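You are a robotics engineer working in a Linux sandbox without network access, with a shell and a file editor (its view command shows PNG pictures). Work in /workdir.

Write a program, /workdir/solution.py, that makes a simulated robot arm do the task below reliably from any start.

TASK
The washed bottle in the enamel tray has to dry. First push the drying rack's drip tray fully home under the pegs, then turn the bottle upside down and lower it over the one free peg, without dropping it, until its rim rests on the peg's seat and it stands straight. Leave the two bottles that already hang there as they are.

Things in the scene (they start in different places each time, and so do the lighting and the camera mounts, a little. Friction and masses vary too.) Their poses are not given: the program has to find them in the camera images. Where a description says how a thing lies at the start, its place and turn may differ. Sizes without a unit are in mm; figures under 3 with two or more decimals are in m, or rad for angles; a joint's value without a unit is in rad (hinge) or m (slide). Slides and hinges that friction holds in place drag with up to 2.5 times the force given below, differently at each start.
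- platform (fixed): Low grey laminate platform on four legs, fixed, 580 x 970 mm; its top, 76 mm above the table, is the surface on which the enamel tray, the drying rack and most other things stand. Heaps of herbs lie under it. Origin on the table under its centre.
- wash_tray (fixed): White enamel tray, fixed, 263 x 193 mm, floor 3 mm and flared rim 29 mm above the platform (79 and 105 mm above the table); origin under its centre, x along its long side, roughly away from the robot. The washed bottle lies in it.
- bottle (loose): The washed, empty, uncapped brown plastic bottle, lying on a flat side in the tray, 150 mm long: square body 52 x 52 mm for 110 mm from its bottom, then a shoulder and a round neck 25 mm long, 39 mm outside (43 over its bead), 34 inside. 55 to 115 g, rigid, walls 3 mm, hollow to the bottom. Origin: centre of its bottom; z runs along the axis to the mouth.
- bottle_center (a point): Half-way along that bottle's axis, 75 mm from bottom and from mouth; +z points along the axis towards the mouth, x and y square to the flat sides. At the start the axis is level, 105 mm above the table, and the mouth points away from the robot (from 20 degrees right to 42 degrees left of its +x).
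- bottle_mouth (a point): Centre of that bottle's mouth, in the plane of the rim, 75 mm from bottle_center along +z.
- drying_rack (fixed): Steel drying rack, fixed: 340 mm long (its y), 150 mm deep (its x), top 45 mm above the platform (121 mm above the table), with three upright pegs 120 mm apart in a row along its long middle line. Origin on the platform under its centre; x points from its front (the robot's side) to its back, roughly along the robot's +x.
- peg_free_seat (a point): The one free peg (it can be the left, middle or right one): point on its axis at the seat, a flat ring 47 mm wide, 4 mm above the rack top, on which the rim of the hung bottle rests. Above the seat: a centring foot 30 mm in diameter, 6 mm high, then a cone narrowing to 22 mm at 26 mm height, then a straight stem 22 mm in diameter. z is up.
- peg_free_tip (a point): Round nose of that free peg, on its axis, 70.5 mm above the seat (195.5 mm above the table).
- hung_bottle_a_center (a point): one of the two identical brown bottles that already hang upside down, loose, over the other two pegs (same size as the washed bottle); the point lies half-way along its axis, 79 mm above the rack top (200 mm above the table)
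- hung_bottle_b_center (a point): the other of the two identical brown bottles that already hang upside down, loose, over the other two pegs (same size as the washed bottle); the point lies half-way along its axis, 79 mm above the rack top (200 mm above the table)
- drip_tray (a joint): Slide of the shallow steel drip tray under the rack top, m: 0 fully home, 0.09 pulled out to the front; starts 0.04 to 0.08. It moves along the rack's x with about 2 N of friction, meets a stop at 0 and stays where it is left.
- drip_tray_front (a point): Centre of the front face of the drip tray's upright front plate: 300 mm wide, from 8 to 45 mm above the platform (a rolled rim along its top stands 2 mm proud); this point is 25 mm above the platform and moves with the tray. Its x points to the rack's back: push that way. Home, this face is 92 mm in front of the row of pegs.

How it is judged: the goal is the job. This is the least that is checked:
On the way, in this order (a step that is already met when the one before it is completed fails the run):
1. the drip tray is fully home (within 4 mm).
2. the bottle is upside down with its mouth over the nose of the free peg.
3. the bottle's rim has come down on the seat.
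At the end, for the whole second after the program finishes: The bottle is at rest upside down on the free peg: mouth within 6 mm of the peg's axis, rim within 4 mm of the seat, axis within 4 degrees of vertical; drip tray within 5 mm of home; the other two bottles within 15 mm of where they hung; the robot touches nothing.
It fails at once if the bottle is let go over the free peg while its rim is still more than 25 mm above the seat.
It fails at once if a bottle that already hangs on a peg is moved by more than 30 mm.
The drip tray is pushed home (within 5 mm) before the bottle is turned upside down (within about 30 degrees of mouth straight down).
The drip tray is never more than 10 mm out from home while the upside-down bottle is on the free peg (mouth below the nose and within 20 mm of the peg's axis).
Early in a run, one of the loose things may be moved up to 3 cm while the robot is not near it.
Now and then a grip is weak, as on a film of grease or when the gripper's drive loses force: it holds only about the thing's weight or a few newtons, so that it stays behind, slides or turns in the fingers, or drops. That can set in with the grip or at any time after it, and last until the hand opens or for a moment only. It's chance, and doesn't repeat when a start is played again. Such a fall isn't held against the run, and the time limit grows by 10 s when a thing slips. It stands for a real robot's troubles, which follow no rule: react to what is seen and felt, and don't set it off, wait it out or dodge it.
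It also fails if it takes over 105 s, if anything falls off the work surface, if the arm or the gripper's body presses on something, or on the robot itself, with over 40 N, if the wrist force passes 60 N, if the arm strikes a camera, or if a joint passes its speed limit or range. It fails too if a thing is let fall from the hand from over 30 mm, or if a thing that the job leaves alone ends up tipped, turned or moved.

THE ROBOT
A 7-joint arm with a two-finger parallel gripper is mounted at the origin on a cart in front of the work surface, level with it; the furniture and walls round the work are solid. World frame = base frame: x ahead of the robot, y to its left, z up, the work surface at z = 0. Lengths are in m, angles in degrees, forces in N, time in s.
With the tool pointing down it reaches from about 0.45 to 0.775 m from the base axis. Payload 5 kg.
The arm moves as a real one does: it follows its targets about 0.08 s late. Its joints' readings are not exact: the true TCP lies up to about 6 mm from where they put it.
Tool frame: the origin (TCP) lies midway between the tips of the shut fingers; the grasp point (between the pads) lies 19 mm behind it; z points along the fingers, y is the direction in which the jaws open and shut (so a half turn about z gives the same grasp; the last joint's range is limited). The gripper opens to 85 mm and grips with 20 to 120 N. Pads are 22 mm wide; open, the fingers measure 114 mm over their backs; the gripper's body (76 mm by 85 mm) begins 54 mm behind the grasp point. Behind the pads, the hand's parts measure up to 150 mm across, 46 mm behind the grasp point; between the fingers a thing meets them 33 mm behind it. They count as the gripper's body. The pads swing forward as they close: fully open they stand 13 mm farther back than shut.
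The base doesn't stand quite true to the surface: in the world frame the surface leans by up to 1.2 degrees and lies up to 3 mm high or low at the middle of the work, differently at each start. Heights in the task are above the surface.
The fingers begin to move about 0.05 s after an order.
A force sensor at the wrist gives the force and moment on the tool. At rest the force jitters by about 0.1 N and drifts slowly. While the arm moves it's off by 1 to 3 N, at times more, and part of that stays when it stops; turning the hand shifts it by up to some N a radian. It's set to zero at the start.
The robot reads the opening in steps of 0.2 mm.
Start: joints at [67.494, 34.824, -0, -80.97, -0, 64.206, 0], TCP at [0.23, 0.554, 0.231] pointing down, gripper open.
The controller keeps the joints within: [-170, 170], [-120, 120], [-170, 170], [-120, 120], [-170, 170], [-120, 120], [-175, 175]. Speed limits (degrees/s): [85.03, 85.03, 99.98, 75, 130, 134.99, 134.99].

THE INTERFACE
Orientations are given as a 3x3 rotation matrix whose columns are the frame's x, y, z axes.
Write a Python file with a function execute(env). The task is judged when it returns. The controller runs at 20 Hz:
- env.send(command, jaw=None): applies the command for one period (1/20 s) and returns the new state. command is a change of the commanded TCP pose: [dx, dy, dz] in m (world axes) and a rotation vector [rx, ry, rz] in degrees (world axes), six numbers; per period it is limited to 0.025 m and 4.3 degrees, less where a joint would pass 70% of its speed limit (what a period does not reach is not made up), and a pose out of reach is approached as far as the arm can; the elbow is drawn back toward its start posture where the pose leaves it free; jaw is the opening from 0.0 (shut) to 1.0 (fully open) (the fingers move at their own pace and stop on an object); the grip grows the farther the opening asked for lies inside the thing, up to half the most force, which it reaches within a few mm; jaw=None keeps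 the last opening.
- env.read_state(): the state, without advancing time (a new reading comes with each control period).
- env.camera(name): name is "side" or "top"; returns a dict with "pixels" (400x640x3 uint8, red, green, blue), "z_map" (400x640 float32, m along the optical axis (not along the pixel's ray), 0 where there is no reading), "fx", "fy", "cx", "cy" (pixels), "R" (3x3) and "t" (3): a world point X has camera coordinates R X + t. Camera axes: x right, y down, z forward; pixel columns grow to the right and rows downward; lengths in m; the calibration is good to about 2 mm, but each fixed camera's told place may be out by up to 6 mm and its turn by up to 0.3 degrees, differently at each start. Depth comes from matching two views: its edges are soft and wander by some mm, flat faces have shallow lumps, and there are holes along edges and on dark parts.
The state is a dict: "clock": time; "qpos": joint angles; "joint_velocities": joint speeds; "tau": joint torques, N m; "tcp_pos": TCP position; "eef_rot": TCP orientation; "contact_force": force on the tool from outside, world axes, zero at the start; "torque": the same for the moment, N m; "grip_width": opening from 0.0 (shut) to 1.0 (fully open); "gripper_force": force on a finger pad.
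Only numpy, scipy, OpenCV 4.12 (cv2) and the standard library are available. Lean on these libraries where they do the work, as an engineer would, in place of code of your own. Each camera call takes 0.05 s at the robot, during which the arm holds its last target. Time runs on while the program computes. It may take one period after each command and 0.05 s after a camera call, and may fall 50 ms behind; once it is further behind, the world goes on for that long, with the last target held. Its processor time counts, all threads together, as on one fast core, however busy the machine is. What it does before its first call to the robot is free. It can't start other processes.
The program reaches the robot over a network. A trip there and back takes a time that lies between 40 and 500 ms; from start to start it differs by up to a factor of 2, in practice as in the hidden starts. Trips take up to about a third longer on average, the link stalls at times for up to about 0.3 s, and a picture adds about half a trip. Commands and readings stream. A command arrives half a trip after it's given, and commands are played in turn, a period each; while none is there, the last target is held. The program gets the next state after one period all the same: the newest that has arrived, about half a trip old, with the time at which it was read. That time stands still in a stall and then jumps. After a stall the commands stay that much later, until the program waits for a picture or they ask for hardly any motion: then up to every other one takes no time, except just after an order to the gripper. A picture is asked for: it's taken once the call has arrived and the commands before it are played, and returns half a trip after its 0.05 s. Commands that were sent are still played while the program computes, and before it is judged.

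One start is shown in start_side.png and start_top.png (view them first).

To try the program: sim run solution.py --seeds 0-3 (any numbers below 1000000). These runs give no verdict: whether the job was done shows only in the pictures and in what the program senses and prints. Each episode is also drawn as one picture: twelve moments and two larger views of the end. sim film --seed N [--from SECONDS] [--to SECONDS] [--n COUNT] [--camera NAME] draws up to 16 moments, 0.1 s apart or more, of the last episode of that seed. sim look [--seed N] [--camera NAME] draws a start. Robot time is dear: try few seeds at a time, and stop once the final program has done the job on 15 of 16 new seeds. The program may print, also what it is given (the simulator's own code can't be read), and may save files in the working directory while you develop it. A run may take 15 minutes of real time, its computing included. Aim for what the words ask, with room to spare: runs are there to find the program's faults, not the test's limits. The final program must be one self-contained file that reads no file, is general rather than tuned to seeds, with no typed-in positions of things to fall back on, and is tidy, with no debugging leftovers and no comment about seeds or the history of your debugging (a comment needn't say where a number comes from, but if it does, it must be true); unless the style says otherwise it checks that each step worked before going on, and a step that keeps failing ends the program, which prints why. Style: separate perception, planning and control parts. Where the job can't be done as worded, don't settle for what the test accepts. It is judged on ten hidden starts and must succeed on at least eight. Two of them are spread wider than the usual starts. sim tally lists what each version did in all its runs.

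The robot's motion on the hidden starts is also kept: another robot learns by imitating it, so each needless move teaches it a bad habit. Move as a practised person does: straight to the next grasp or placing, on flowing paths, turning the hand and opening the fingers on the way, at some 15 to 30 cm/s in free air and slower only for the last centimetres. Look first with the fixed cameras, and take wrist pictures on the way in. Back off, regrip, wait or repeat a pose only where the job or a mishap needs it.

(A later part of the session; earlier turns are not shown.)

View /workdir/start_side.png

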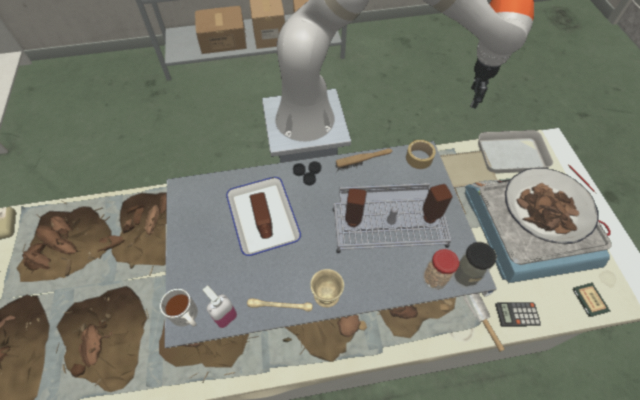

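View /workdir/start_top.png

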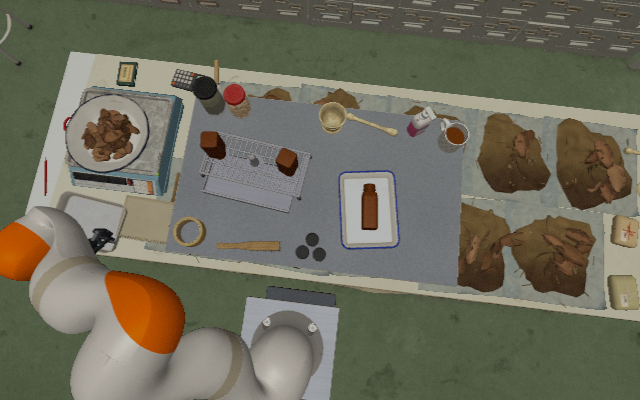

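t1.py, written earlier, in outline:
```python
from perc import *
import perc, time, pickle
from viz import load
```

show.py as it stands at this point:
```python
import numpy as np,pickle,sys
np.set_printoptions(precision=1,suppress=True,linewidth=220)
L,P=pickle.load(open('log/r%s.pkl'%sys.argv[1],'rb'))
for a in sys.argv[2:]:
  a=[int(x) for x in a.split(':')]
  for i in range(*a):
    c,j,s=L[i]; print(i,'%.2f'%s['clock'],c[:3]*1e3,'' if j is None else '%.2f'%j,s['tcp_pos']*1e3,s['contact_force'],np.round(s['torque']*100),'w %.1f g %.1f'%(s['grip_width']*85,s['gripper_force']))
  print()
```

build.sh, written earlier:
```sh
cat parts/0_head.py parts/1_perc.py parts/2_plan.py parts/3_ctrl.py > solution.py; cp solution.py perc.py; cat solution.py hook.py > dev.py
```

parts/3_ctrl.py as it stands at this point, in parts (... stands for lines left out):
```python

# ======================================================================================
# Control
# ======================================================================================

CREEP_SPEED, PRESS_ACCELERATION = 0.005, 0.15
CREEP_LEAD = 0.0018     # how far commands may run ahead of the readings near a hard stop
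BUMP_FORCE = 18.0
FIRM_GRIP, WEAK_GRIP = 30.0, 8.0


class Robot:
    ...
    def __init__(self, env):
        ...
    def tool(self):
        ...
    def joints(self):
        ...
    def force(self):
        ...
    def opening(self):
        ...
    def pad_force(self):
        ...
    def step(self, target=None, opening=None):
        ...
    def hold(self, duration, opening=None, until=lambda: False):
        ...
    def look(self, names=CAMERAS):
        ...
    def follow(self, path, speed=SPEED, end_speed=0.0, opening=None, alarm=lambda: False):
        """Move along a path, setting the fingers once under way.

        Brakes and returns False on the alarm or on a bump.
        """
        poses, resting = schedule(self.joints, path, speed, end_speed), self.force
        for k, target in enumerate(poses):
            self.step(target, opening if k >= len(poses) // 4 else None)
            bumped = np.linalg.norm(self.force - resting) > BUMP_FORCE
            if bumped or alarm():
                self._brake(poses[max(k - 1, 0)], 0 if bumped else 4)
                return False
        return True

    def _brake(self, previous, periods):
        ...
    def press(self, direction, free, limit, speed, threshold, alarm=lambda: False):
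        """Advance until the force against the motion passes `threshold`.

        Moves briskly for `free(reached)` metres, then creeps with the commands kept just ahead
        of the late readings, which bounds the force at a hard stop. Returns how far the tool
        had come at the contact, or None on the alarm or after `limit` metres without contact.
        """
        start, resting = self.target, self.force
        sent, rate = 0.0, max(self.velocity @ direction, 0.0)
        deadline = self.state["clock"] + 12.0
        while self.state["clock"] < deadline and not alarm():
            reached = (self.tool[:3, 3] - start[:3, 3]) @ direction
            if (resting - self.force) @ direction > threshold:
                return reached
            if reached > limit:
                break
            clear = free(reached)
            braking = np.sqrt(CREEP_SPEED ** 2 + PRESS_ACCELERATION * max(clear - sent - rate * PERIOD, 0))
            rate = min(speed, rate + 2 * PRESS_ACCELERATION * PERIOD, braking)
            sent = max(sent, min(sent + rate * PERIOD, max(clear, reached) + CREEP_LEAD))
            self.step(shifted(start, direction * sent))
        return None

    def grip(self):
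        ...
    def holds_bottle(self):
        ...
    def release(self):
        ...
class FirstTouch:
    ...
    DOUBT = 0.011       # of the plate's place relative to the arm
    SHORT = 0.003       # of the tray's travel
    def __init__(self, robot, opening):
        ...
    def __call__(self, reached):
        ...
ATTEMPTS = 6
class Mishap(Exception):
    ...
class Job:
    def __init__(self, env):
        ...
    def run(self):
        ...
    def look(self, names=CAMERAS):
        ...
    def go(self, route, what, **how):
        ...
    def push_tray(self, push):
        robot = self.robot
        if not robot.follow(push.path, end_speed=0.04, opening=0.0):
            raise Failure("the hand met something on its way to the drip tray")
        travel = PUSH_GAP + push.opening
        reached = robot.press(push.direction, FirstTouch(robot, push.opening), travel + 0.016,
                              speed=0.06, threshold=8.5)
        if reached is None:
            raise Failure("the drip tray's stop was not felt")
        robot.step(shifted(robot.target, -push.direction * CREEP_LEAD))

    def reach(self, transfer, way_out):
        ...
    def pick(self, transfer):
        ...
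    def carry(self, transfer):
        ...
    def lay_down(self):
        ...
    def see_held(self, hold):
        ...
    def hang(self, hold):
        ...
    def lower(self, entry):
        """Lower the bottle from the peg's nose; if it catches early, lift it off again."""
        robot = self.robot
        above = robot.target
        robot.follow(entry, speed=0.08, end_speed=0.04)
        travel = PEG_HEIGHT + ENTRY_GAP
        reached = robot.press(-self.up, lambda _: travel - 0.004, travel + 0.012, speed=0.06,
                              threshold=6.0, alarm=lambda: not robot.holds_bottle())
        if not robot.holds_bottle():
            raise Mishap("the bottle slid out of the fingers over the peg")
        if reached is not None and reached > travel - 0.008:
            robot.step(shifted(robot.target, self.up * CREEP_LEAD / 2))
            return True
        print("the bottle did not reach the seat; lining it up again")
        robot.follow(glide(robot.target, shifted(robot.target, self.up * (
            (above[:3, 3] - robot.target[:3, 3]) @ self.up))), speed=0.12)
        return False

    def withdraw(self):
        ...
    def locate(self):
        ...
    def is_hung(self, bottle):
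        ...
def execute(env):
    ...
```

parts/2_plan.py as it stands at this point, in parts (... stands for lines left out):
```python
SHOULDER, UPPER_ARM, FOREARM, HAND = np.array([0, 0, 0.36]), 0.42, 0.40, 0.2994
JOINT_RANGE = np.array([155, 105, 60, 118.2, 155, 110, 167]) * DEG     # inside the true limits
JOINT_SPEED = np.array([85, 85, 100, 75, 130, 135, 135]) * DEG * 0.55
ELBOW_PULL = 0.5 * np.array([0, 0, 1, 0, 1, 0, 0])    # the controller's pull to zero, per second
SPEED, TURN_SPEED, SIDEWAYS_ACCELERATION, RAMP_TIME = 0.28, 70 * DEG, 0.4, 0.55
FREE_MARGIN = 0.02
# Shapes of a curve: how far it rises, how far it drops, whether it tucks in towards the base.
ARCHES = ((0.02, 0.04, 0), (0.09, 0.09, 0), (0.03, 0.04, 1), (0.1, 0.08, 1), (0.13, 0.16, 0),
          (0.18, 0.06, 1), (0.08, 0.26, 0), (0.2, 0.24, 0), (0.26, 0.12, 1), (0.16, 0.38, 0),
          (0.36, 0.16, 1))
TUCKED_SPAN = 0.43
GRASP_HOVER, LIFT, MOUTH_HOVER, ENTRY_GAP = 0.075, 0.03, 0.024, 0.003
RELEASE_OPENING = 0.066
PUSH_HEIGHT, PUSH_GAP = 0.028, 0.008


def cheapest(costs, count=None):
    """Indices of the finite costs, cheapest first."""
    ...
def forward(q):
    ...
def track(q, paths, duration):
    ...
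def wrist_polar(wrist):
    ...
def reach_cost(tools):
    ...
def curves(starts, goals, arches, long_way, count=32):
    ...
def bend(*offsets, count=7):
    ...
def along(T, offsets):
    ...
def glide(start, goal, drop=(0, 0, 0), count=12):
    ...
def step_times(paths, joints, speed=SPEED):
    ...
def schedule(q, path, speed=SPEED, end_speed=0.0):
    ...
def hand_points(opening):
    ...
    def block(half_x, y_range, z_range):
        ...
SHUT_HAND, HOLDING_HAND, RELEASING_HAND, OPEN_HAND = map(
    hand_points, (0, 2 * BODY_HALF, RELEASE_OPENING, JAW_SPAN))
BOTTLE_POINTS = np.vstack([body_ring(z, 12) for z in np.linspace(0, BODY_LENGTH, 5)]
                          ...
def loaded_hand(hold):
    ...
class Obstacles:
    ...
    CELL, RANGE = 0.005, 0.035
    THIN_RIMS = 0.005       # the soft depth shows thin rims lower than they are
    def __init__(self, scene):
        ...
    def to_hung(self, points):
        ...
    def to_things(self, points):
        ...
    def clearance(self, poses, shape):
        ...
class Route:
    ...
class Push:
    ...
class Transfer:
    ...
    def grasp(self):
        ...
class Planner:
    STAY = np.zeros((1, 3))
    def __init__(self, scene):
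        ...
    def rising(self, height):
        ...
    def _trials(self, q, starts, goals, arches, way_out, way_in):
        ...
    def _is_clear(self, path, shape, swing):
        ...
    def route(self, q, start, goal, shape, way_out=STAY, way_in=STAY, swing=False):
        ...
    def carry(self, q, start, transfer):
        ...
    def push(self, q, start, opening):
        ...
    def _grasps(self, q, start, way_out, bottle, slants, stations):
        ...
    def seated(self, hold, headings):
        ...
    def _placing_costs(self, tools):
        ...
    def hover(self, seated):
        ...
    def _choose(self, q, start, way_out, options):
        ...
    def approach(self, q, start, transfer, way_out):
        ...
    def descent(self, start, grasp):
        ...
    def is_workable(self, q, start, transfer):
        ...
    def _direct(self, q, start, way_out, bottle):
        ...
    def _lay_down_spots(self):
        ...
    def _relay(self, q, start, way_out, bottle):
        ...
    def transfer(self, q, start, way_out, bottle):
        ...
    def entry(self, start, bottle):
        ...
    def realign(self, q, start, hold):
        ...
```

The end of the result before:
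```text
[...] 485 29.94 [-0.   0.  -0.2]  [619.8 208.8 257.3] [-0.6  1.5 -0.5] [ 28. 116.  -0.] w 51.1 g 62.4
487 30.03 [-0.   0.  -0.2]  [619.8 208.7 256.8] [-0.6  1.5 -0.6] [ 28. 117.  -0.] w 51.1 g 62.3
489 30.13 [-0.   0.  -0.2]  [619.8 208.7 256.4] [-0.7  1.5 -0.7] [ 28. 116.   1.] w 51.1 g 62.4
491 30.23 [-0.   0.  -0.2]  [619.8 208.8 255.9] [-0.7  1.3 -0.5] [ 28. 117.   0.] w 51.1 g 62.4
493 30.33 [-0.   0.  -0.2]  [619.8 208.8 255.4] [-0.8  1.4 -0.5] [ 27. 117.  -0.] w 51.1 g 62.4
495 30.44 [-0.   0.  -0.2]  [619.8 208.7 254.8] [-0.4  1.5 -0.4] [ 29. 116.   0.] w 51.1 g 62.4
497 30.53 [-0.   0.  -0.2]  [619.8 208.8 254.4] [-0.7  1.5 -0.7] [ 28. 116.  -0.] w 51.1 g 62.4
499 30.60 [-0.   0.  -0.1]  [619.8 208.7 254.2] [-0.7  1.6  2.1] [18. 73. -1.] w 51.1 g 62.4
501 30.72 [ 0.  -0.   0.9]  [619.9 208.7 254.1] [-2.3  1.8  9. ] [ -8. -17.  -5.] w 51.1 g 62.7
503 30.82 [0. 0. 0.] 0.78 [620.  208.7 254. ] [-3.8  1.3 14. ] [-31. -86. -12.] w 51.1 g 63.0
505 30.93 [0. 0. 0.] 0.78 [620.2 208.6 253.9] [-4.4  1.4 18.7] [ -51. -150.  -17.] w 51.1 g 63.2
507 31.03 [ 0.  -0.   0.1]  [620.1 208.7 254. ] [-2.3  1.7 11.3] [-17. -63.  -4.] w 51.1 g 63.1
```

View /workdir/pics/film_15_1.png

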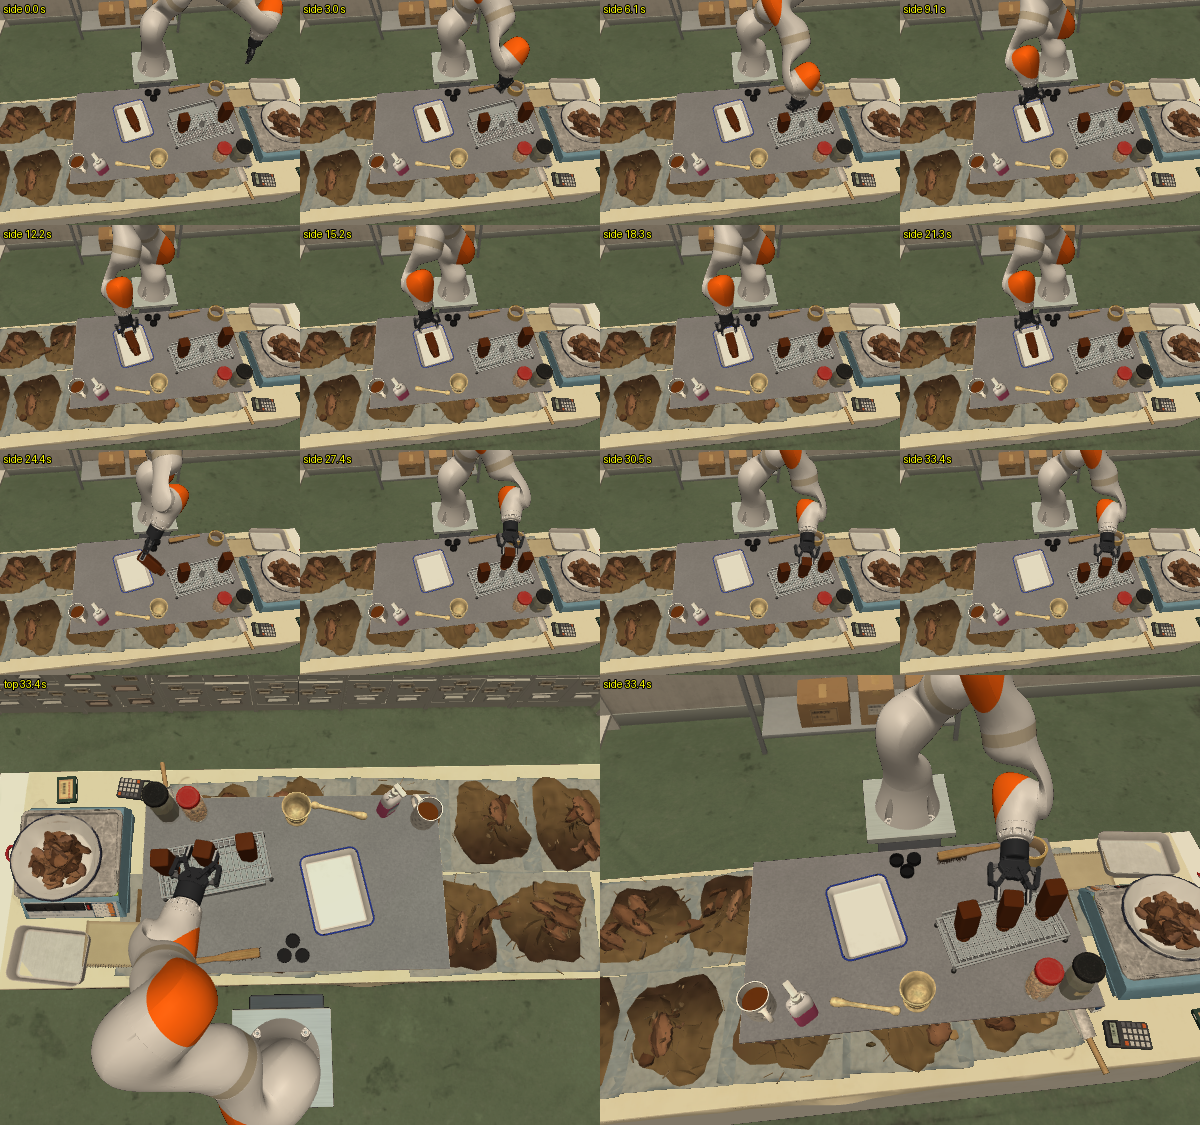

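```bash
cd /workdir; python3 - <<'E'
s=open('parts/3_ctrl.py').read()
s=s.replace('''        poses, resting = schedule(self.joints, path, speed, end_speed), self.force
''','''        poses = schedule(self.joints, path, speed, end_speed)
''').replace('''            bumped = np.linalg.norm(self.force - resting) > BUMP_FORCE
''','''            under_way = np.linalg.norm(self.tool[:3, 3] - path[0, :3, 3]) > 0.008
            bumped = under_way and np.linalg.norm(self.force) > BUMP_FORCE
''')
open('parts/3_ctrl.py','w').write(s)
E
sh build.sh; cp dev.py exp2.py; cat >> exp2.py <<'E'
_low = Job.lower
def lower(self, entry):
    r=self.robot; w=r.opening
    for d in (4,3,2.5,2,1.5,1.0):
        tr=[]
        r.hold(.7,w-d*1e-3,lambda: tr.append(round(r.pad_force)))
        print('inside',d,tr,'w %.1f'%(r.opening*1e3))
        if r.pad_force<14: break
    ok=_low(self,entry)
    tr=[]
    for i in range(40):
        r.step(shifted(r.target,-self.up*.00015)); tr.append(round(r.force[2]))
        if r.force[2]>35: break
    print(tr)
    return ok
Job.lower=lower
E
sim run exp2.py --seeds 2
```

```text
seed 2: ran (30.96 s, 0.89 s of it while the program computed)
  peaks (forces smoothed over 0.04 s; joint_speed as a share of its limit): {'wrist_N': 49.17, 'joint_speed': 0.49}
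  printed:
         0.9 tray_opening [0:0] Fmax 0 49.6
         1.2 transfer [0:0] Fmax 0 peg 1 slant -0 head -16
         6.6 press [48:108] Fmax 12 reached 53.8 free 49.6 F [-9.6  2.2  6.6] touch 3.1 open 49.6
        10.8 tray_opening [181:181] Fmax 0 -2.5
        10.8 reach [109:181] Fmax 24 moved [0. 0. 0.]
        12.4 pick [181:213] Fmax 6 w 51.3 pad 63
        16.5 carry [213:296] Fmax 6 w 51.1 pad 62 q [  63.1   38.1  -25.2 -111.8 -110.5   62.   -22.1]
        17.4 see_held [296:296] Fmax 0 mouth-seat [ 2.8 -2.8 94.6] tilt 0.4
    inside 4 [62, 62, 62, 62, 62, 62, 62, 62, 62, 62, 62, 62, 62, 62] w 51.1
    inside 3 [62, 62, 62, 62, 62, 62, 62, 62, 62, 62, 62, 62, 62, 62] w 51.1
    inside 2.5 [62, 62, 62, 62, 62, 62, 62, 62, 62, 62, 62, 62, 62, 62] w 51.1
    inside 2 [62, 62, 62, 62, 62, 62, 62, 62, 62, 62, 62, 62, 62, 62] w 51.1
    inside 1.5 [62, 62, 62, 62, 62, 62, 62, 62, 62, 62, 62, 62, 62, 62] w 51.1
    inside 1.0 [62, 62, 62, 62, 62, 62, 62, 62, 62, 62, 62, 62, 62, 62] w 51.1
        26.1 press [392:470] Fmax 10 reached 77.7 free 69.5 F [-2.5  0.1  9.5] 
    [14, 16, 18, 19, 13, 12, 12, 12, 16, 16, 16, 17, 19, 21, 21, 24, 25, 27, 28, 29, 32, 30, 32, 33, 35, 37]
        28.6 withdraw [497:521] Fmax 50 
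        29.6 locate [521:521] Fmax 0 mouth-seat [ 1.6  0.6 -0.9] tilt 0.3
    the drip tray is home and the bottle hangs on the free peg
    log 61911 min pad while held 62.35138535499573
seed 2 drawn, picture: /workdir/pics/film_16_2.png
1 run
```

```bash
cd /workdir; cat > t7.py <<'E'
from perc import *
import pickle,sys
from t1 import crop
np.set_printoptions(precision=1,suppress=True,linewidth=220)
def toolof(s): T=np.eye(4); T[:3,:3]=s['eef_rot']; T[:3,3]=s['tcp_pos']; return T
rows=[]
for k in sys.argv[1:]:
    L,P=pickle.load(open('log/r%s.pkl'%k,'rb')); S=Scene({p[0]:p[2] for p in P[:2]},toolof(P[0][3]))
    idx=[i for i in range(2,len(P)-1) if P[i][0]=='top' and abs(P[i][3]['grip_width']-.6)<.03]
    if not idx: continue
    i=idx[-1]; V=S.views({p[0]:p[2] for p in P[i:i+2]}); T=toolof(P[i+1][3])
    ex=frame(point(T,z=-.019)+S.up*.02,-S.up,np.cross(T[:3,1],S.up))
    b=S.find_held_bottle(V,T,ex); m=lambda b:(point(b,z=.15)-S.rack.seat)@S.rack.pose[:3,:3]*1e3
    # truth from the contact
    j0=P[i][1]; jc=next(j for j in range(j0,len(L)) if L[j][2]['contact_force'][2]-L[j0][2]['contact_force'][2]>3)
    print(k,'true h %.1f'%((T[:3,3]-L[jc][2]['tcp_pos'])@S.up*1e3),'both',m(b),'refit',m(fit_bottle(V,b,HELD)[0]),'top',m(fit_bottle(V[:1],b,HELD)[0]),'side',m(fit_bottle(V[1:],b,HELD)[0]),[round(fit_bottle([v],b,[1e-5]*6)[1].item(),2) for v in V],'moving',(P[i][3]['tcp_pos']-P[i+1][3]['tcp_pos'])*1e3,'Fc',L[jc][2]['contact_force']-L[j0][2]['contact_force'])
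    rows.append(np.hstack([crop(v,b) for v in V]))
while len(rows)%3: rows.append(rows[0]*0)
cv2.imwrite('pics/z.png',np.vstack([np.hstack(rows[i:i+3]) for i in range(0,len(rows),3)]))
E
python3 t7.py 60725 50244 61911
```

View /workdir/pics/z.png

```text
60725 true h 82.3 both [-3.2  2.2 81.7] refit [-2.7  2.2 82.3] top [-3.6  4.8 81.2] side [-3.   2.5 82.3] [0.53, 0.64] moving [-0.  0.  0.] Fc [0.  0.4 6. ]
50244 true h 88.3 both [-3.8 -2.8 88. ] refit [-3.8 -2.9 88. ] top [-3.8 -4.3 87.8] side [-5.2 -1.5 85.7] [0.76, 0.9] moving [-0.  0. -0.] Fc [-1.5  0.3  7.6]
61911 true h 97.7 both [ 2.9 -2.8 94.6] refit [ 2.8 -2.8 94.6] top [ 2.6 -3.5 96.5] side [ 2.8 -2.8 95.3] [0.84, 0.75] moving [ 0.  0. -0.] Fc [-0.3 -0.3  3.1]
```

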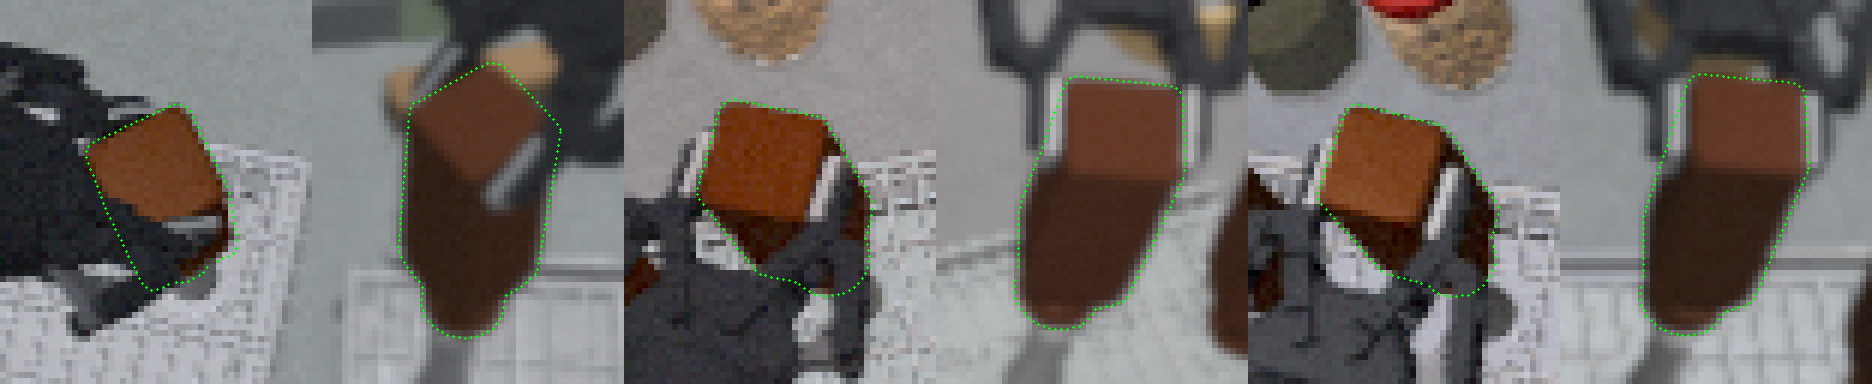

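```bash
cd /workdir; python3 - <<'E'
s=open('parts/3_ctrl.py').read()
s=s.replace('''> threshold:
                return reached''','''> threshold:
                self.step(shifted(start, direction * (reached - 0.0005)))
                return reached''')
s=s.replace('''        robot.step(shifted(robot.target, -push.direction * CREEP_LEAD))
''','')
s=s.replace('''        if reached is not None and reached > travel - 0.008:
            robot.step(shifted(robot.target, self.up * CREEP_LEAD / 2))
            return True''','''        if reached is None or reached > travel - 0.008:     # None: seated, and the fingers slide
            return True''').replace("travel + 0.012, speed=0.06","travel + 0.008, speed=0.09")
s=s.replace("CREEP_SPEED, PRESS_ACCELERATION = 0.005, 0.15","CREEP_SPEED, PRESS_ACCELERATION = 0.005, 0.22")
s=s.replace("robot.follow(entry, speed=0.08, end_speed=0.04)","robot.follow(entry, speed=0.1, end_speed=0.06)")
open('parts/3_ctrl.py','w').write(s)
E
sed -i 's/0.075, 0.03, 0.024, 0.003/0.075, 0.03, 0.032, 0.003/' parts/2_plan.py
sh build.sh; sim run dev.py --seeds 3-10
```

```text
seed 3: ran (30.01 s, 1.15 s of it while the program computed)
  peaks (forces smoothed over 0.04 s; joint_speed as a share of its limit): {'wrist_N': 22.54, 'joint_speed': 0.43}
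  printed:
         0.9 tray_opening [0:0] Fmax 0 45.7
         1.3 transfer [0:0] Fmax 0 peg 1 slant 0 head -36
         4.8 press [60:72] Fmax 10 reached 11.7 free 51.5 F [-4.1  0.6  0.8] touch 8.8 open 45.7
         7.8 tray_opening [123:123] Fmax 0 25.2
         7.8 tray_opening [123:123] Fmax 0 25.2
        12.9 press [170:223] Fmax 12 reached 34.9 free 30.7 F [-10.2   0.5   7.1] touch 8.4 open 25.2
        16.0 tray_opening [274:274] Fmax 0 -3.4
        16.1 reach [72:274] Fmax 24 moved [0. 0. 0.]
        17.7 pick [274:306] Fmax 13 w 51.8 pad 59
        21.6 carry [306:385] Fmax 13 w 51.8 pad 61 q [ 56.5  42.8 -16.3 -97.4 -90.4  76.2 -39. ]
        22.4 see_held [385:385] Fmax 0 mouth-seat [ -4.6 -12.3  95.3] tilt 3.8
        26.3 press [396:462] Fmax 6 reached 76.3 free 69.5 F [-0.9  0.3  6.1] 
        27.5 withdraw [462:486] Fmax 17 
        28.6 locate [486:486] Fmax 0 mouth-seat [ 0.1 -0.2 -2.4] tilt 0.2
    the drip tray is home and the bottle hangs on the free peg
    log 52752 min pad while held 59.18472787365317
seed 4: ran (23.49 s, 0.83 s of it while the program computed)
  peaks (forces smoothed over 0.04 s; joint_speed as a share of its limit): {'wrist_N': 24.54, 'joint_speed': 0.46}
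  printed:
         1.0 tray_opening [0:0] Fmax 0 65.5
         1.3 transfer [0:0] Fmax 0 peg 1 slant 15 head 68
         7.2 press [52:120] Fmax 14 reached 75.1 free 71.4 F [-10.9   2.8   8.8] touch 8.8 open 65.5
        11.1 tray_opening [186:186] Fmax 0 1.7
        11.2 reach [120:186] Fmax 24 moved [0. 0. 0.]
        12.8 pick [186:218] Fmax 13 w 51.3 pad 61
        16.0 carry [218:284] Fmax 9 w 51.3 pad 62 q [-36.3  35.2  14.2 -95.6  68.4  77.5  51.4]
        16.9 see_held [284:284] Fmax 0 mouth-seat [ 0.9 -9.6 90.6] tilt 0.7
        19.9 press [293:343] Fmax 13 reached 73.0 free 69.5 F [ 0.9 -1.9 12.7] 
        21.1 withdraw [343:367] Fmax 26 
        22.1 locate [367:367] Fmax 0 mouth-seat [0.5 0.1 0.8] tilt 0.5
    the drip tray is home and the bottle hangs on the free peg
    log 77553 min pad while held 61.11739999714857
seed 5: ran (24.28 s, 0.8 s of it while the program computed)
  peaks (forces smoothed over 0.04 s; joint_speed as a share of its limit): {'wrist_N': 24.05, 'joint_speed': 0.48}
  printed:
         1.1 tray_opening [0:0] Fmax 0 42.1
         1.4 transfer [0:0] Fmax 0 peg 1 slant -0 head -56
         6.7 press [56:107] Fmax 15 reached 50.2 free 46.9 F [-11.    1.2   9.5] touch 7.8 open 42.1
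        10.6 tray_opening [174:174] Fmax 0 -2.2
        10.6 reach [107:174] Fmax 24 moved [0. 0. 0.]
        12.2 pick [174:205] Fmax 16 w 51.3 pad 60
        16.7 carry [205:295] Fmax 11 w 51.3 pad 62 q [ 58.9  56.8 -23.3 -69.1 -66.7  88.9 -57.8]
        17.4 see_held [295:295] Fmax 0 mouth-seat [-0.4 -7.5 97.9] tilt 1.8
        20.9 press [306:365] Fmax 10 reached 75.5 free 69.5 F [-1.4  0.1  9.7] 
        22.1 withdraw [365:389] Fmax 20 
        22.9 locate [389:389] Fmax 0 mouth-seat [-1.   0.2 -1.4] tilt 0.4
    the drip tray is home and the bottle hangs on the free peg
    log 62477 min pad while held 61.07620596885681
seed 6: ran (25.27 s, 0.85 s of it while the program computed)
  peaks (forces smoothed over 0.04 s; joint_speed as a share of its limit): {'wrist_N': 25.34, 'joint_speed': 0.5}
  printed:
         0.9 tray_opening [0:0] Fmax 0 64.4
         1.3 transfer [0:0] Fmax 0 peg 1 slant 5 head -64
         7.1 press [56:117] Fmax 14 reached 73.0 free 68.7 F [-11.    3.1   8.8] touch 7.3 open 64.4
        10.8 tray_opening [181:181] Fmax 0 -1.0
        10.8 reach [117:181] Fmax 25 moved [0. 0. 0.]
        12.4 pick [181:212] Fmax 13 w 51.3 pad 62
        16.3 carry [212:291] Fmax 9 w 51.3 pad 62 q [ 51.1  47.2 -17.2 -78.9 -66.8  90.9 -55.8]
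        17.3 see_held [291:291] Fmax 0 mouth-seat [ 2.3  0.2 98.1] tilt 0.6
        21.6 press [300:378] Fmax 8 reached 77.6 free 69.5 F [-0.6  0.4  7.7] 
        22.8 withdraw [378:402] Fmax 22 
        23.9 locate [402:402] Fmax 0 mouth-seat [ 0.7  0.9 -1.2] tilt 0.0
    the drip tray is home and the bottle hangs on the free peg
    log 26145 min pad while held 61.816431283950806
seed 7: ran (23.77 s, 0.75 s of it while the program computed)
  peaks (forces smoothed over 0.04 s; joint_speed as a share of its limit): {'wrist_N': 24.4, 'joint_speed': 0.44}
  printed:
         1.2 tray_opening [0:0] Fmax 0 61.9
         1.5 transfer [0:0] Fmax 0 peg 1 slant 10 head 68
         6.7 press [50:106] Fmax 13 reached 72.6 free 70.1 F [-10.1   0.5   8. ] touch 11.3 open 61.9
        10.5 tray_opening [170:170] Fmax 0 0.7
        10.6 reach [106:170] Fmax 22 moved [0. 0. 0.]
        12.3 pick [170:205] Fmax 12 w 51.3 pad 61
        15.8 carry [205:274] Fmax 9 w 51.1 pad 62 q [ -36.3   35.4   12.  -100.6   74.1   82.4   43.8]
        16.8 see_held [274:274] Fmax 0 mouth-seat [-3.4 -5.  92.8] tilt 0.7
        20.1 press [283:337] Fmax 8 reached 72.9 free 69.5 F [-0.9 -1.8  8.3] 
        21.2 withdraw [337:361] Fmax 24 
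        22.3 locate [361:361] Fmax 0 mouth-seat [0.  0.3 1.3] tilt 0.5
    the drip tray is home and the bottle hangs on the free peg
    log 26572 min pad while held 62.02999234199524
seed 8: stopped at 24.73 s: the force at the wrist passed 60 N (24.73 s, 0.69 s of it while the program computed)
  peaks (forces smoothed over 0.04 s; joint_speed as a share of its limit): {'wrist_N': 71.04, 'joint_speed': 0.44}
  printed:
         0.9 tray_opening [0:0] Fmax 0 66.4
         1.0 transfer [0:0] Fmax 0 peg 1 slant 15 head 84
         6.7 press [56:113] Fmax 18 reached 79.0 free 77.2 F [-14.5   0.9  10. ] touch 13.8 open 66.4
        10.0 tray_opening [169:169] Fmax 0 0.2
        10.0 reach [113:169] Fmax 27 moved [0. 0. 0.]
        11.7 pick [169:202] Fmax 23 w 52.3 pad 58
        14.8 carry [202:264] Fmax 14 w 52.0 pad 62 q [-28.4  49.9  16.  -69.2  59.   88.   61.6]
        15.6 see_held [264:264] Fmax 0 mouth-seat [ 7.5 -8.3 96.8] tilt 3.6
        18.6 press [275:324] Fmax 10 reached 72.4 free 69.5 F [ 1.1 -0.6  9.6] 
        19.8 withdraw [324:348] Fmax 21 
        20.5 locate [348:348] Fmax 0 mouth-seat [ -8.3  -1.2 200.6] tilt 177.4
        20.9 transfer [348:348] Fmax 0 peg 0 slant -20 head -78
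        22.2 tray_opening [367:367] Fmax 0 0.5
        22.2 reach [348:367] Fmax 4 moved [0. 0. 0.]
        23.7 pick [367:398] Fmax 2 w 51.1 pad 66
    log 83498 min pad while held 0.9100012066699037
seed 9: ran (24.64 s, 0.9 s of it while the program computed)
  peaks (forces smoothed over 0.04 s; joint_speed as a share of its limit): {'wrist_N': 24.02, 'joint_speed': 0.48}
  printed:
         1.0 tray_opening [0:0] Fmax 0 57.4
         1.3 transfer [0:0] Fmax 0 peg 1 slant 0 head -40
         6.4 press [54:103] Fmax 15 reached 65.3 free 63.2 F [-11.7  -1.2   9.1] touch 8.8 open 57.4
        10.2 tray_opening [170:170] Fmax 0 -3.2
        10.3 reach [103:170] Fmax 25 moved [0. 0. 0.]
        11.8 pick [170:202] Fmax 30 w 51.1 pad 63
        16.4 carry [202:293] Fmax 7 w 51.1 pad 62 q [ 66.2  49.2 -20.  -84.5 -76.2  82.  -50. ]
        17.3 see_held [293:293] Fmax 0 mouth-seat [  1.   -4.7 101.6] tilt 1.1
        20.9 press [305:366] Fmax 6 reached 75.6 free 69.5 F [-0.9  0.8  5.7] 
        22.1 withdraw [366:390] Fmax 20 
        23.2 locate [390:390] Fmax 0 mouth-seat [-0.7  0.6  0.4] tilt 0.6
    the drip tray is home and the bottle hangs on the free peg
    log 22203 min pad while held 62.25970387458801
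seed 10: ran (25.79 s, 0.74 s of it while the program computed)
  peaks (forces smoothed over 0.04 s; joint_speed as a share of its limit): {'wrist_N': 23.33, 'joint_speed': 0.48}
  printed:
         0.9 tray_opening [0:0] Fmax 0 49.7
         1.2 transfer [0:0] Fmax 0 peg 1 slant 15 head -28
         7.2 press [50:120] Fmax 12 reached 60.8 free 56.5 F [-8.7  3.3  7. ] touch 9.8 open 49.7
        11.5 tray_opening [191:191] Fmax 0 -1.2
        11.5 reach [120:191] Fmax 24 moved [0. 0. 0.]
        13.2 pick [191:224] Fmax 6 w 51.1 pad 63
        17.3 carry [224:307] Fmax 6 w 51.1 pad 63 q [  42.8   23.    -5.4 -113.1  -94.    60.7  -44.8]
        18.2 see_held [307:307] Fmax 0 mouth-seat [-5.6 -2.6 94. ] tilt 1.1
        22.2 press [316:385] Fmax 11 reached 77.1 free 69.5 F [-1.6 -0.6 10.6] 
        23.4 withdraw [385:409] Fmax 23 
        24.4 locate [409:409] Fmax 0 mouth-seat [-0.1  0.1 -1.1] tilt 0.5
    the drip tray is home and the bottle hangs on the free peg
    log 38944 min pad while held 62.4030876159668
seed 3 drawn, picture: /workdir/pics/film_24_3.png
seed 4 drawn, picture: /workdir/pics/film_24_4.png
seed 5 drawn, picture: /workdir/pics/film_24_5.png
seed 6 drawn, picture: /workdir/pics/film_24_6.png
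seed 7 drawn, picture: /workdir/pics/film_24_7.png
seed 8 drawn, picture: /workdir/pics/film_24_8.png
seed 9 drawn, picture: /workdir/pics/film_24_9.png
seed 10 drawn, picture: /workdir/pics/film_24_10.png
8 run
```

```bash
cd /workdir; python3 show.py 52752 66:76 298:316; python3 show.py 83498 194:214;python3 show.py 22203 197:208; python3 t7.py 52752 77553 62477 26145 26572 83498 22203 38944
```

View /workdir/pics/z.png

View /workdir/pics/film_24_8.png

```text
66 4.62 [3.  0.1 0.1]  [462.6  86.2 100.6] [-0.6 -0.3 -0.5] [-1.  5. -0.] w 0.0 g 0.0
67 4.67 [3.  0.1 0.1]  [465.8  86.4 100.6] [-0.  -0.1 -0.1] [-1.  3.  0.] w 0.0 g 0.0
68 4.72 [2.9 0.1 0.1]  [468.8  86.5 100.6] [ 0.   0.2 -0.5] [-1.  2.  0.] w 0.0 g 0.0
69 4.77 [2.7 0.1 0.1]  [471.3  86.5 100.7] [-0.6 -0.2 -0.7] [-0.  2. -0.] w 0.0 g 0.0
70 4.82 [2.4 0.1 0. ]  [474.2  86.6 100.7] [-10.1  -0.    1.8] [ -4. 168.   0.] w 0.0 g 3.6
71 4.85 [-20.8  -0.7  -0.4]  [476.   86.7 100.7] [-4.1  0.6  0.8] [ 2. 87.  0.] w 0.0 g 2.3
72 4.90 [-0. -0.  0.]  [479.   86.8 100.8] [-4.2  0.4  1.7] [ 3. 72.  1.] w 0.0 g 1.8
73 4.97 [-0.1 -0.   0. ]  [483.   86.9 100.9] [-4.   0.   2.1] [ 5. 74.  1.] w 0.0 g 1.8
74 5.00 [-0.3 -0.   0.1]  [485.   87.  100.9] [-3.8 -0.1  1.9] [ 9. 73.  1.] w 0.0 g 1.8
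75 5.04 [-0.7 -0.   0.2]  [487.4  87.1 101. ] [-3.3  0.3  2. ] [12. 72.  1.] w 0.0 g 1.8

298 17.36 [0. 0. 0.] 0.00 [ 483.6 -258.2   88.3] [ 0.1 -0.5 -0.6] [-1.  1.  0.] w 85.0 g 0.0
299 17.41 [0. 0. 0.] 0.00 [ 483.7 -258.2   87.8] [-0.  -0.4 -0.4] [-0.  2. -0.] w 85.0 g 0.0
300 17.45 [0. 0. 0.] 0.00 [ 483.7 -258.2   87.7] [ 0.  -0.3 -0.5] [-0.  1. -0.] w 82.5 g 0.0
301 17.50 [0. 0. 0.] 0.00 [ 483.7 -258.2   87.7] [-0.1 -0.2 -0.1] [-0.  1.  0.] w 76.1 g 0.0
302 17.56 [0. 0. 0.] 0.00 [ 483.7 -258.2   87.7] [-0.2 -0.2 -0.1] [-0.  1. -0.] w 68.4 g 0.0
303 17.60 [0. 0. 0.] 0.00 [ 483.7 -258.2   87.7] [-1.4  2.1  1.2] [26. 15.  2.] w 62.5 g 0.3
304 17.65 [0. 0. 0.] 0.00 [ 483.7 -258.2   87.7] [-0.  -0.1  0. ] [3. 3. 0.] w 55.0 g 0.1
305 17.70 [0. 0. 0.] 0.00 [ 483.9 -258.3   88. ] [-2.8  1.8 12.3] [47. 57.  2.] w 51.8 g 58.8
306 17.75 [-0.  -0.   0.2]  [ 483.9 -258.3   88. ] [-2.4  1.  12.7] [36. 44.  4.] w 51.8 g 59.2
307 17.80 [-0.  -0.   0.7]  [ 483.9 -258.3   88. ] [-2.5  1.1 12.8] [36. 43.  4.] w 51.8 g 59.2
308 17.85 [-0.  -0.   1.9]  [ 483.9 -258.3   88. ] [-2.4  1.1 12.8] [35. 43.  4.] w 51.8 g 59.2
309 17.90 [-0.1 -0.   3.6]  [ 483.9 -258.3   88. ] [-2.5  0.9 12.7] [35. 43.  4.] w 51.8 g 59.2
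310 17.95 [-0.1 -0.   5.7]  [ 483.9 -258.3   88. ] [-2.5  1.1 12.7] [36. 44.  4.] w 51.8 g 59.2
311 18.01 [-0.2 -0.   8. ]  [ 483.9 -258.3   88. ] [-2.4  1.  12.6] [35. 42.  3.] w 51.8 g 59.2
312 18.06 [-0.1 -0.   7.3]  [ 483.8 -258.3   88. ] [-1.6  0.6  8.2] [25. 26.  3.] w 51.8 g 59.5
313 18.10 [ 1.1 -0.4  9.7]  [ 483.8 -258.3   88.1] [-0.3 -0.2 -1.5] [-1.  5.  0.] w 51.8 g 61.2
314 18.15 [ 1.8 -0.7 11.2]  [ 483.7 -258.2   88.9] [ 0.4 -0.9 -1.7] [-1.  6. -0.] w 51.8 g 61.2
315 18.19 [ 2.5 -0.3 13. ]  [ 483.6 -258.2   90.4] [ 0.8 -1.1 -2.3] [-0.  6. -1.] w 51.8 g 61.2

194 11.33 [0. 0. 0.] 0.00 [ 480.5 -249.7   93.4] [-0.3  1.3 -0.1] [ 7. 27. -1.] w 85.0 g 0.0
195 11.38 [0. 0. 0.] 0.00 [ 480.6 -249.7   93.4] [-0.1  1.1  0.1] [ 7. 26. -1.] w 85.0 g 0.0
196 11.44 [0. 0. 0.] 0.00 [ 480.6 -249.7   93.2] [-0.2  1.3 -0.6] [ 7. 26. -1.] w 83.5 g 0.0
197 11.47 [0. 0. 0.] 0.00 [ 480.6 -249.7   93.1] [-0.3  1.3 -0.5] [ 8. 26. -2.] w 79.6 g 0.0
198 11.51 [0. 0. 0.] 0.00 [ 480.6 -249.7   93. ] [-0.3  1.5 -0.3] [ 8. 27. -1.] w 75.1 g 0.0
199 11.59 [0. 0. 0.] 0.00 [ 480.6 -249.7   93. ] [-0.3  1.2 -0.2] [ 9. 25. -0.] w 63.7 g 0.1
200 11.63 [0. 0. 0.] 0.00 [ 480.6 -249.7   93. ] [-0.3  1.5 -0.1] [11. 26.  0.] w 57.5 g 0.1
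201 11.68 [0. 0. 0.] 0.00 [ 480.8 -249.8   93.2] [-1.3  1.9 23.2] [ 48. -43.   9.] w 52.3 g 57.9
202 11.72 [0.  0.  0.2]  [ 481.  -249.9   93.4] [-1.9  2.1 13. ] [ 39. -15.   6.] w 52.3 g 59.2
203 11.78 [0.  0.  0.7]  [ 481.  -249.9   93.4] [-1.9  2.2 13.8] [ 37. -19.   5.] w 52.3 g 59.2
204 11.81 [0.  0.  1.8]  [ 481.  -249.9   93.4] [-2.   2.1 13.7] [ 37. -19.   5.] w 52.3 g 59.2
205 11.86 [0.  0.  3.5]  [ 481.  -249.9   93.4] [-1.8  2.1 13.8] [ 38. -20.   6.] w 52.3 g 59.2
206 11.94 [0.  0.  5.7]  [ 481.  -249.9   93.4] [-1.9  2.2 13.7] [ 38. -20.   6.] w 52.3 g 59.2
207 11.96 [0.1 0.  7.9]  [ 481.  -249.9   93.4] [-1.9  2.2 13.7] [ 38. -19.   5.] w 52.3 g 59.2
208 11.99 [0.1 0.  9.6]  [ 481.  -249.9   93.4] [-2.1  2.1 13.6] [ 38. -19.   6.] w 52.3 g 59.2
209 12.05 [0.3 0.4 6.4]  [ 481.  -249.9   93.4] [-2.   2.1 13.6] [ 36. -18.   5.] w 52.3 g 59.2
210 12.10 [-0.   1.2  5.5]  [ 481.  -249.9   93.4] [-0.9  1.8 10.8] [ 29. -24.   3.] w 52.0 g 59.5
211 12.18 [-0.3  1.9  4.9]  [ 480.6 -249.7   93.9] [-0.6  1.5 -1.7] [ 9. 36. -1.] w 52.0 g 61.7
212 12.23 [-0.6  3.   4.6]  [ 480.5 -249.6   95.3] [-0.4  1.1 -2.2] [10. 35. -2.] w 52.0 g 61.7
213 12.29 [-0.9  4.2  4.5]  [ 480.5 -249.6   98.9] [-0.1  1.4 -1.5] [10. 36. -1.] w 52.0 g 61.7

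197 11.64 [0. 0. 0.] 0.00 [ 406.3 -384.5   94.6] [-0.6 -0.5 -0.1] [ 0. -3.  1.] w 72.9 g 0.0
198 11.69 [0. 0. 0.] 0.00 [ 406.3 -384.5   94.6] [-0.5 -0.6 -0.1] [ 0. -3.  1.] w 65.9 g 0.0
199 11.74 [0. 0. 0.] 0.00 [ 406.3 -384.5   94.6] [-0.5 -0.6 -0.1] [ 1. -3.  1.] w 58.7 g 0.0
200 11.79 [0. 0. 0.] 0.00 [ 406.3 -384.5   94.6] [-2.2  1.6 29.6] [21. 10. 11.] w 51.5 g 29.6
201 11.85 [0. 0. 0.] 0.00 [ 406.4 -384.6   94.8] [-0.7 -0.3  5.7] [11. -4.  2.] w 51.1 g 62.7
202 11.90 [0.  0.  0.2]  [ 406.4 -384.6   94.8] [-0.8 -0.4  6.8] [ 3. -1.  3.] w 51.1 g 62.6
203 11.91 [0.  0.  0.7]  [ 406.4 -384.6   94.8] [-0.7 -0.4  7. ] [ 3. -1.  2.] w 51.1 g 62.6
204 11.93 [0.  0.  1.9]  [ 406.4 -384.6   94.8] [-0.9 -0.7  6.8] [ 3. -1.  3.] w 51.1 g 62.6
205 11.98 [0.1 0.  3.6]  [ 406.4 -384.6   94.8] [-0.7 -0.4  6.9] [ 3. -0.  2.] w 51.1 g 62.6
206 12.06 [0.1 0.  5.8]  [ 406.4 -384.6   94.8] [-0.8 -0.6  7. ] [ 3. -0.  2.] w 51.1 g 62.6
207 12.12 [0.1 0.1 8. ]  [ 406.4 -384.6   94.8] [-0.8 -0.3  7. ] [ 3. -0.  2.] w 51.1 g 62.6

52752 true h 97.4 both [ -4.6 -12.2  95.3] refit [ -5.2 -12.7  95.3] top [ -6.2 -13.3  98.6] side [ -3.9 -13.3  97.4] [0.8, 0.92] moving [-0.  0. -0.] Fc [-0.5  0.8  3. ]
77553 true h 88.5 both [ 0.9 -9.6 90.6] refit [ 1.1 -9.6 90.7] top [  1.  -10.4  89.7] side [ 0.5 -9.6 89.6] [0.72, 0.84] moving [-0. -0.  0.] Fc [ 0.2 -0.5  5.4]
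62477 true h 99.8 both [-0.4 -7.5 98. ] refit [-1.3 -7.1 97.4] top [ 0.6 -7.4 99.4] side [-2.2 -6.5 95.8] [0.8, 0.83] moving [-0.  0. -0.] Fc [ 0.2 -0.3  3.5]
26145 true h 100.7 both [ 2.3  0.1 98.1] refit [ 2.4  0.2 98.2] top [ 3.3 -0.5 98.2] side [ 1.   1.1 98.4] [0.91, 0.88] moving [-0.  0.  0.] Fc [0.1 0.7 4.5]
26572 true h 90.7 both [-3.5 -4.9 92.8] refit [-3.4 -4.9 92.9] top [-3.7 -5.3 92.2] side [-4.5 -4.6 90.9] [0.84, 0.9] moving [-0. -0.  0.] Fc [ 0.1 -0.9  3.1]
83498 true h 95.2 both [ 7.4 -8.3 96.8] refit [ 8.1 -8.4 96.8] top [ 9.  -7.9 95.5] side [ 7.2 -8.1 95.4] [0.84, 0.82] moving [-0. -0. -0.] Fc [ 0.2 -0.7  4.5]
22203 true h 102.2 both [  1.   -4.7 101.6] refit [  0.9  -4.6 101.4] top [  1.   -4.3 101.9] side [  1.   -4.8 101.4] [0.9, 0.94] moving [-0.  0. -0.] Fc [-0.3  0.3  4.4]
38944 true h 95.9 both [-5.5 -2.6 94. ] refit [-5.5 -2.6 94. ] top [-5.8 -2.9 92.8] side [-5.2 -2.4 94.3] [0.78, 0.98] moving [-0.  0.  0.] Fc [-0.7 -0.1  4.3]
```

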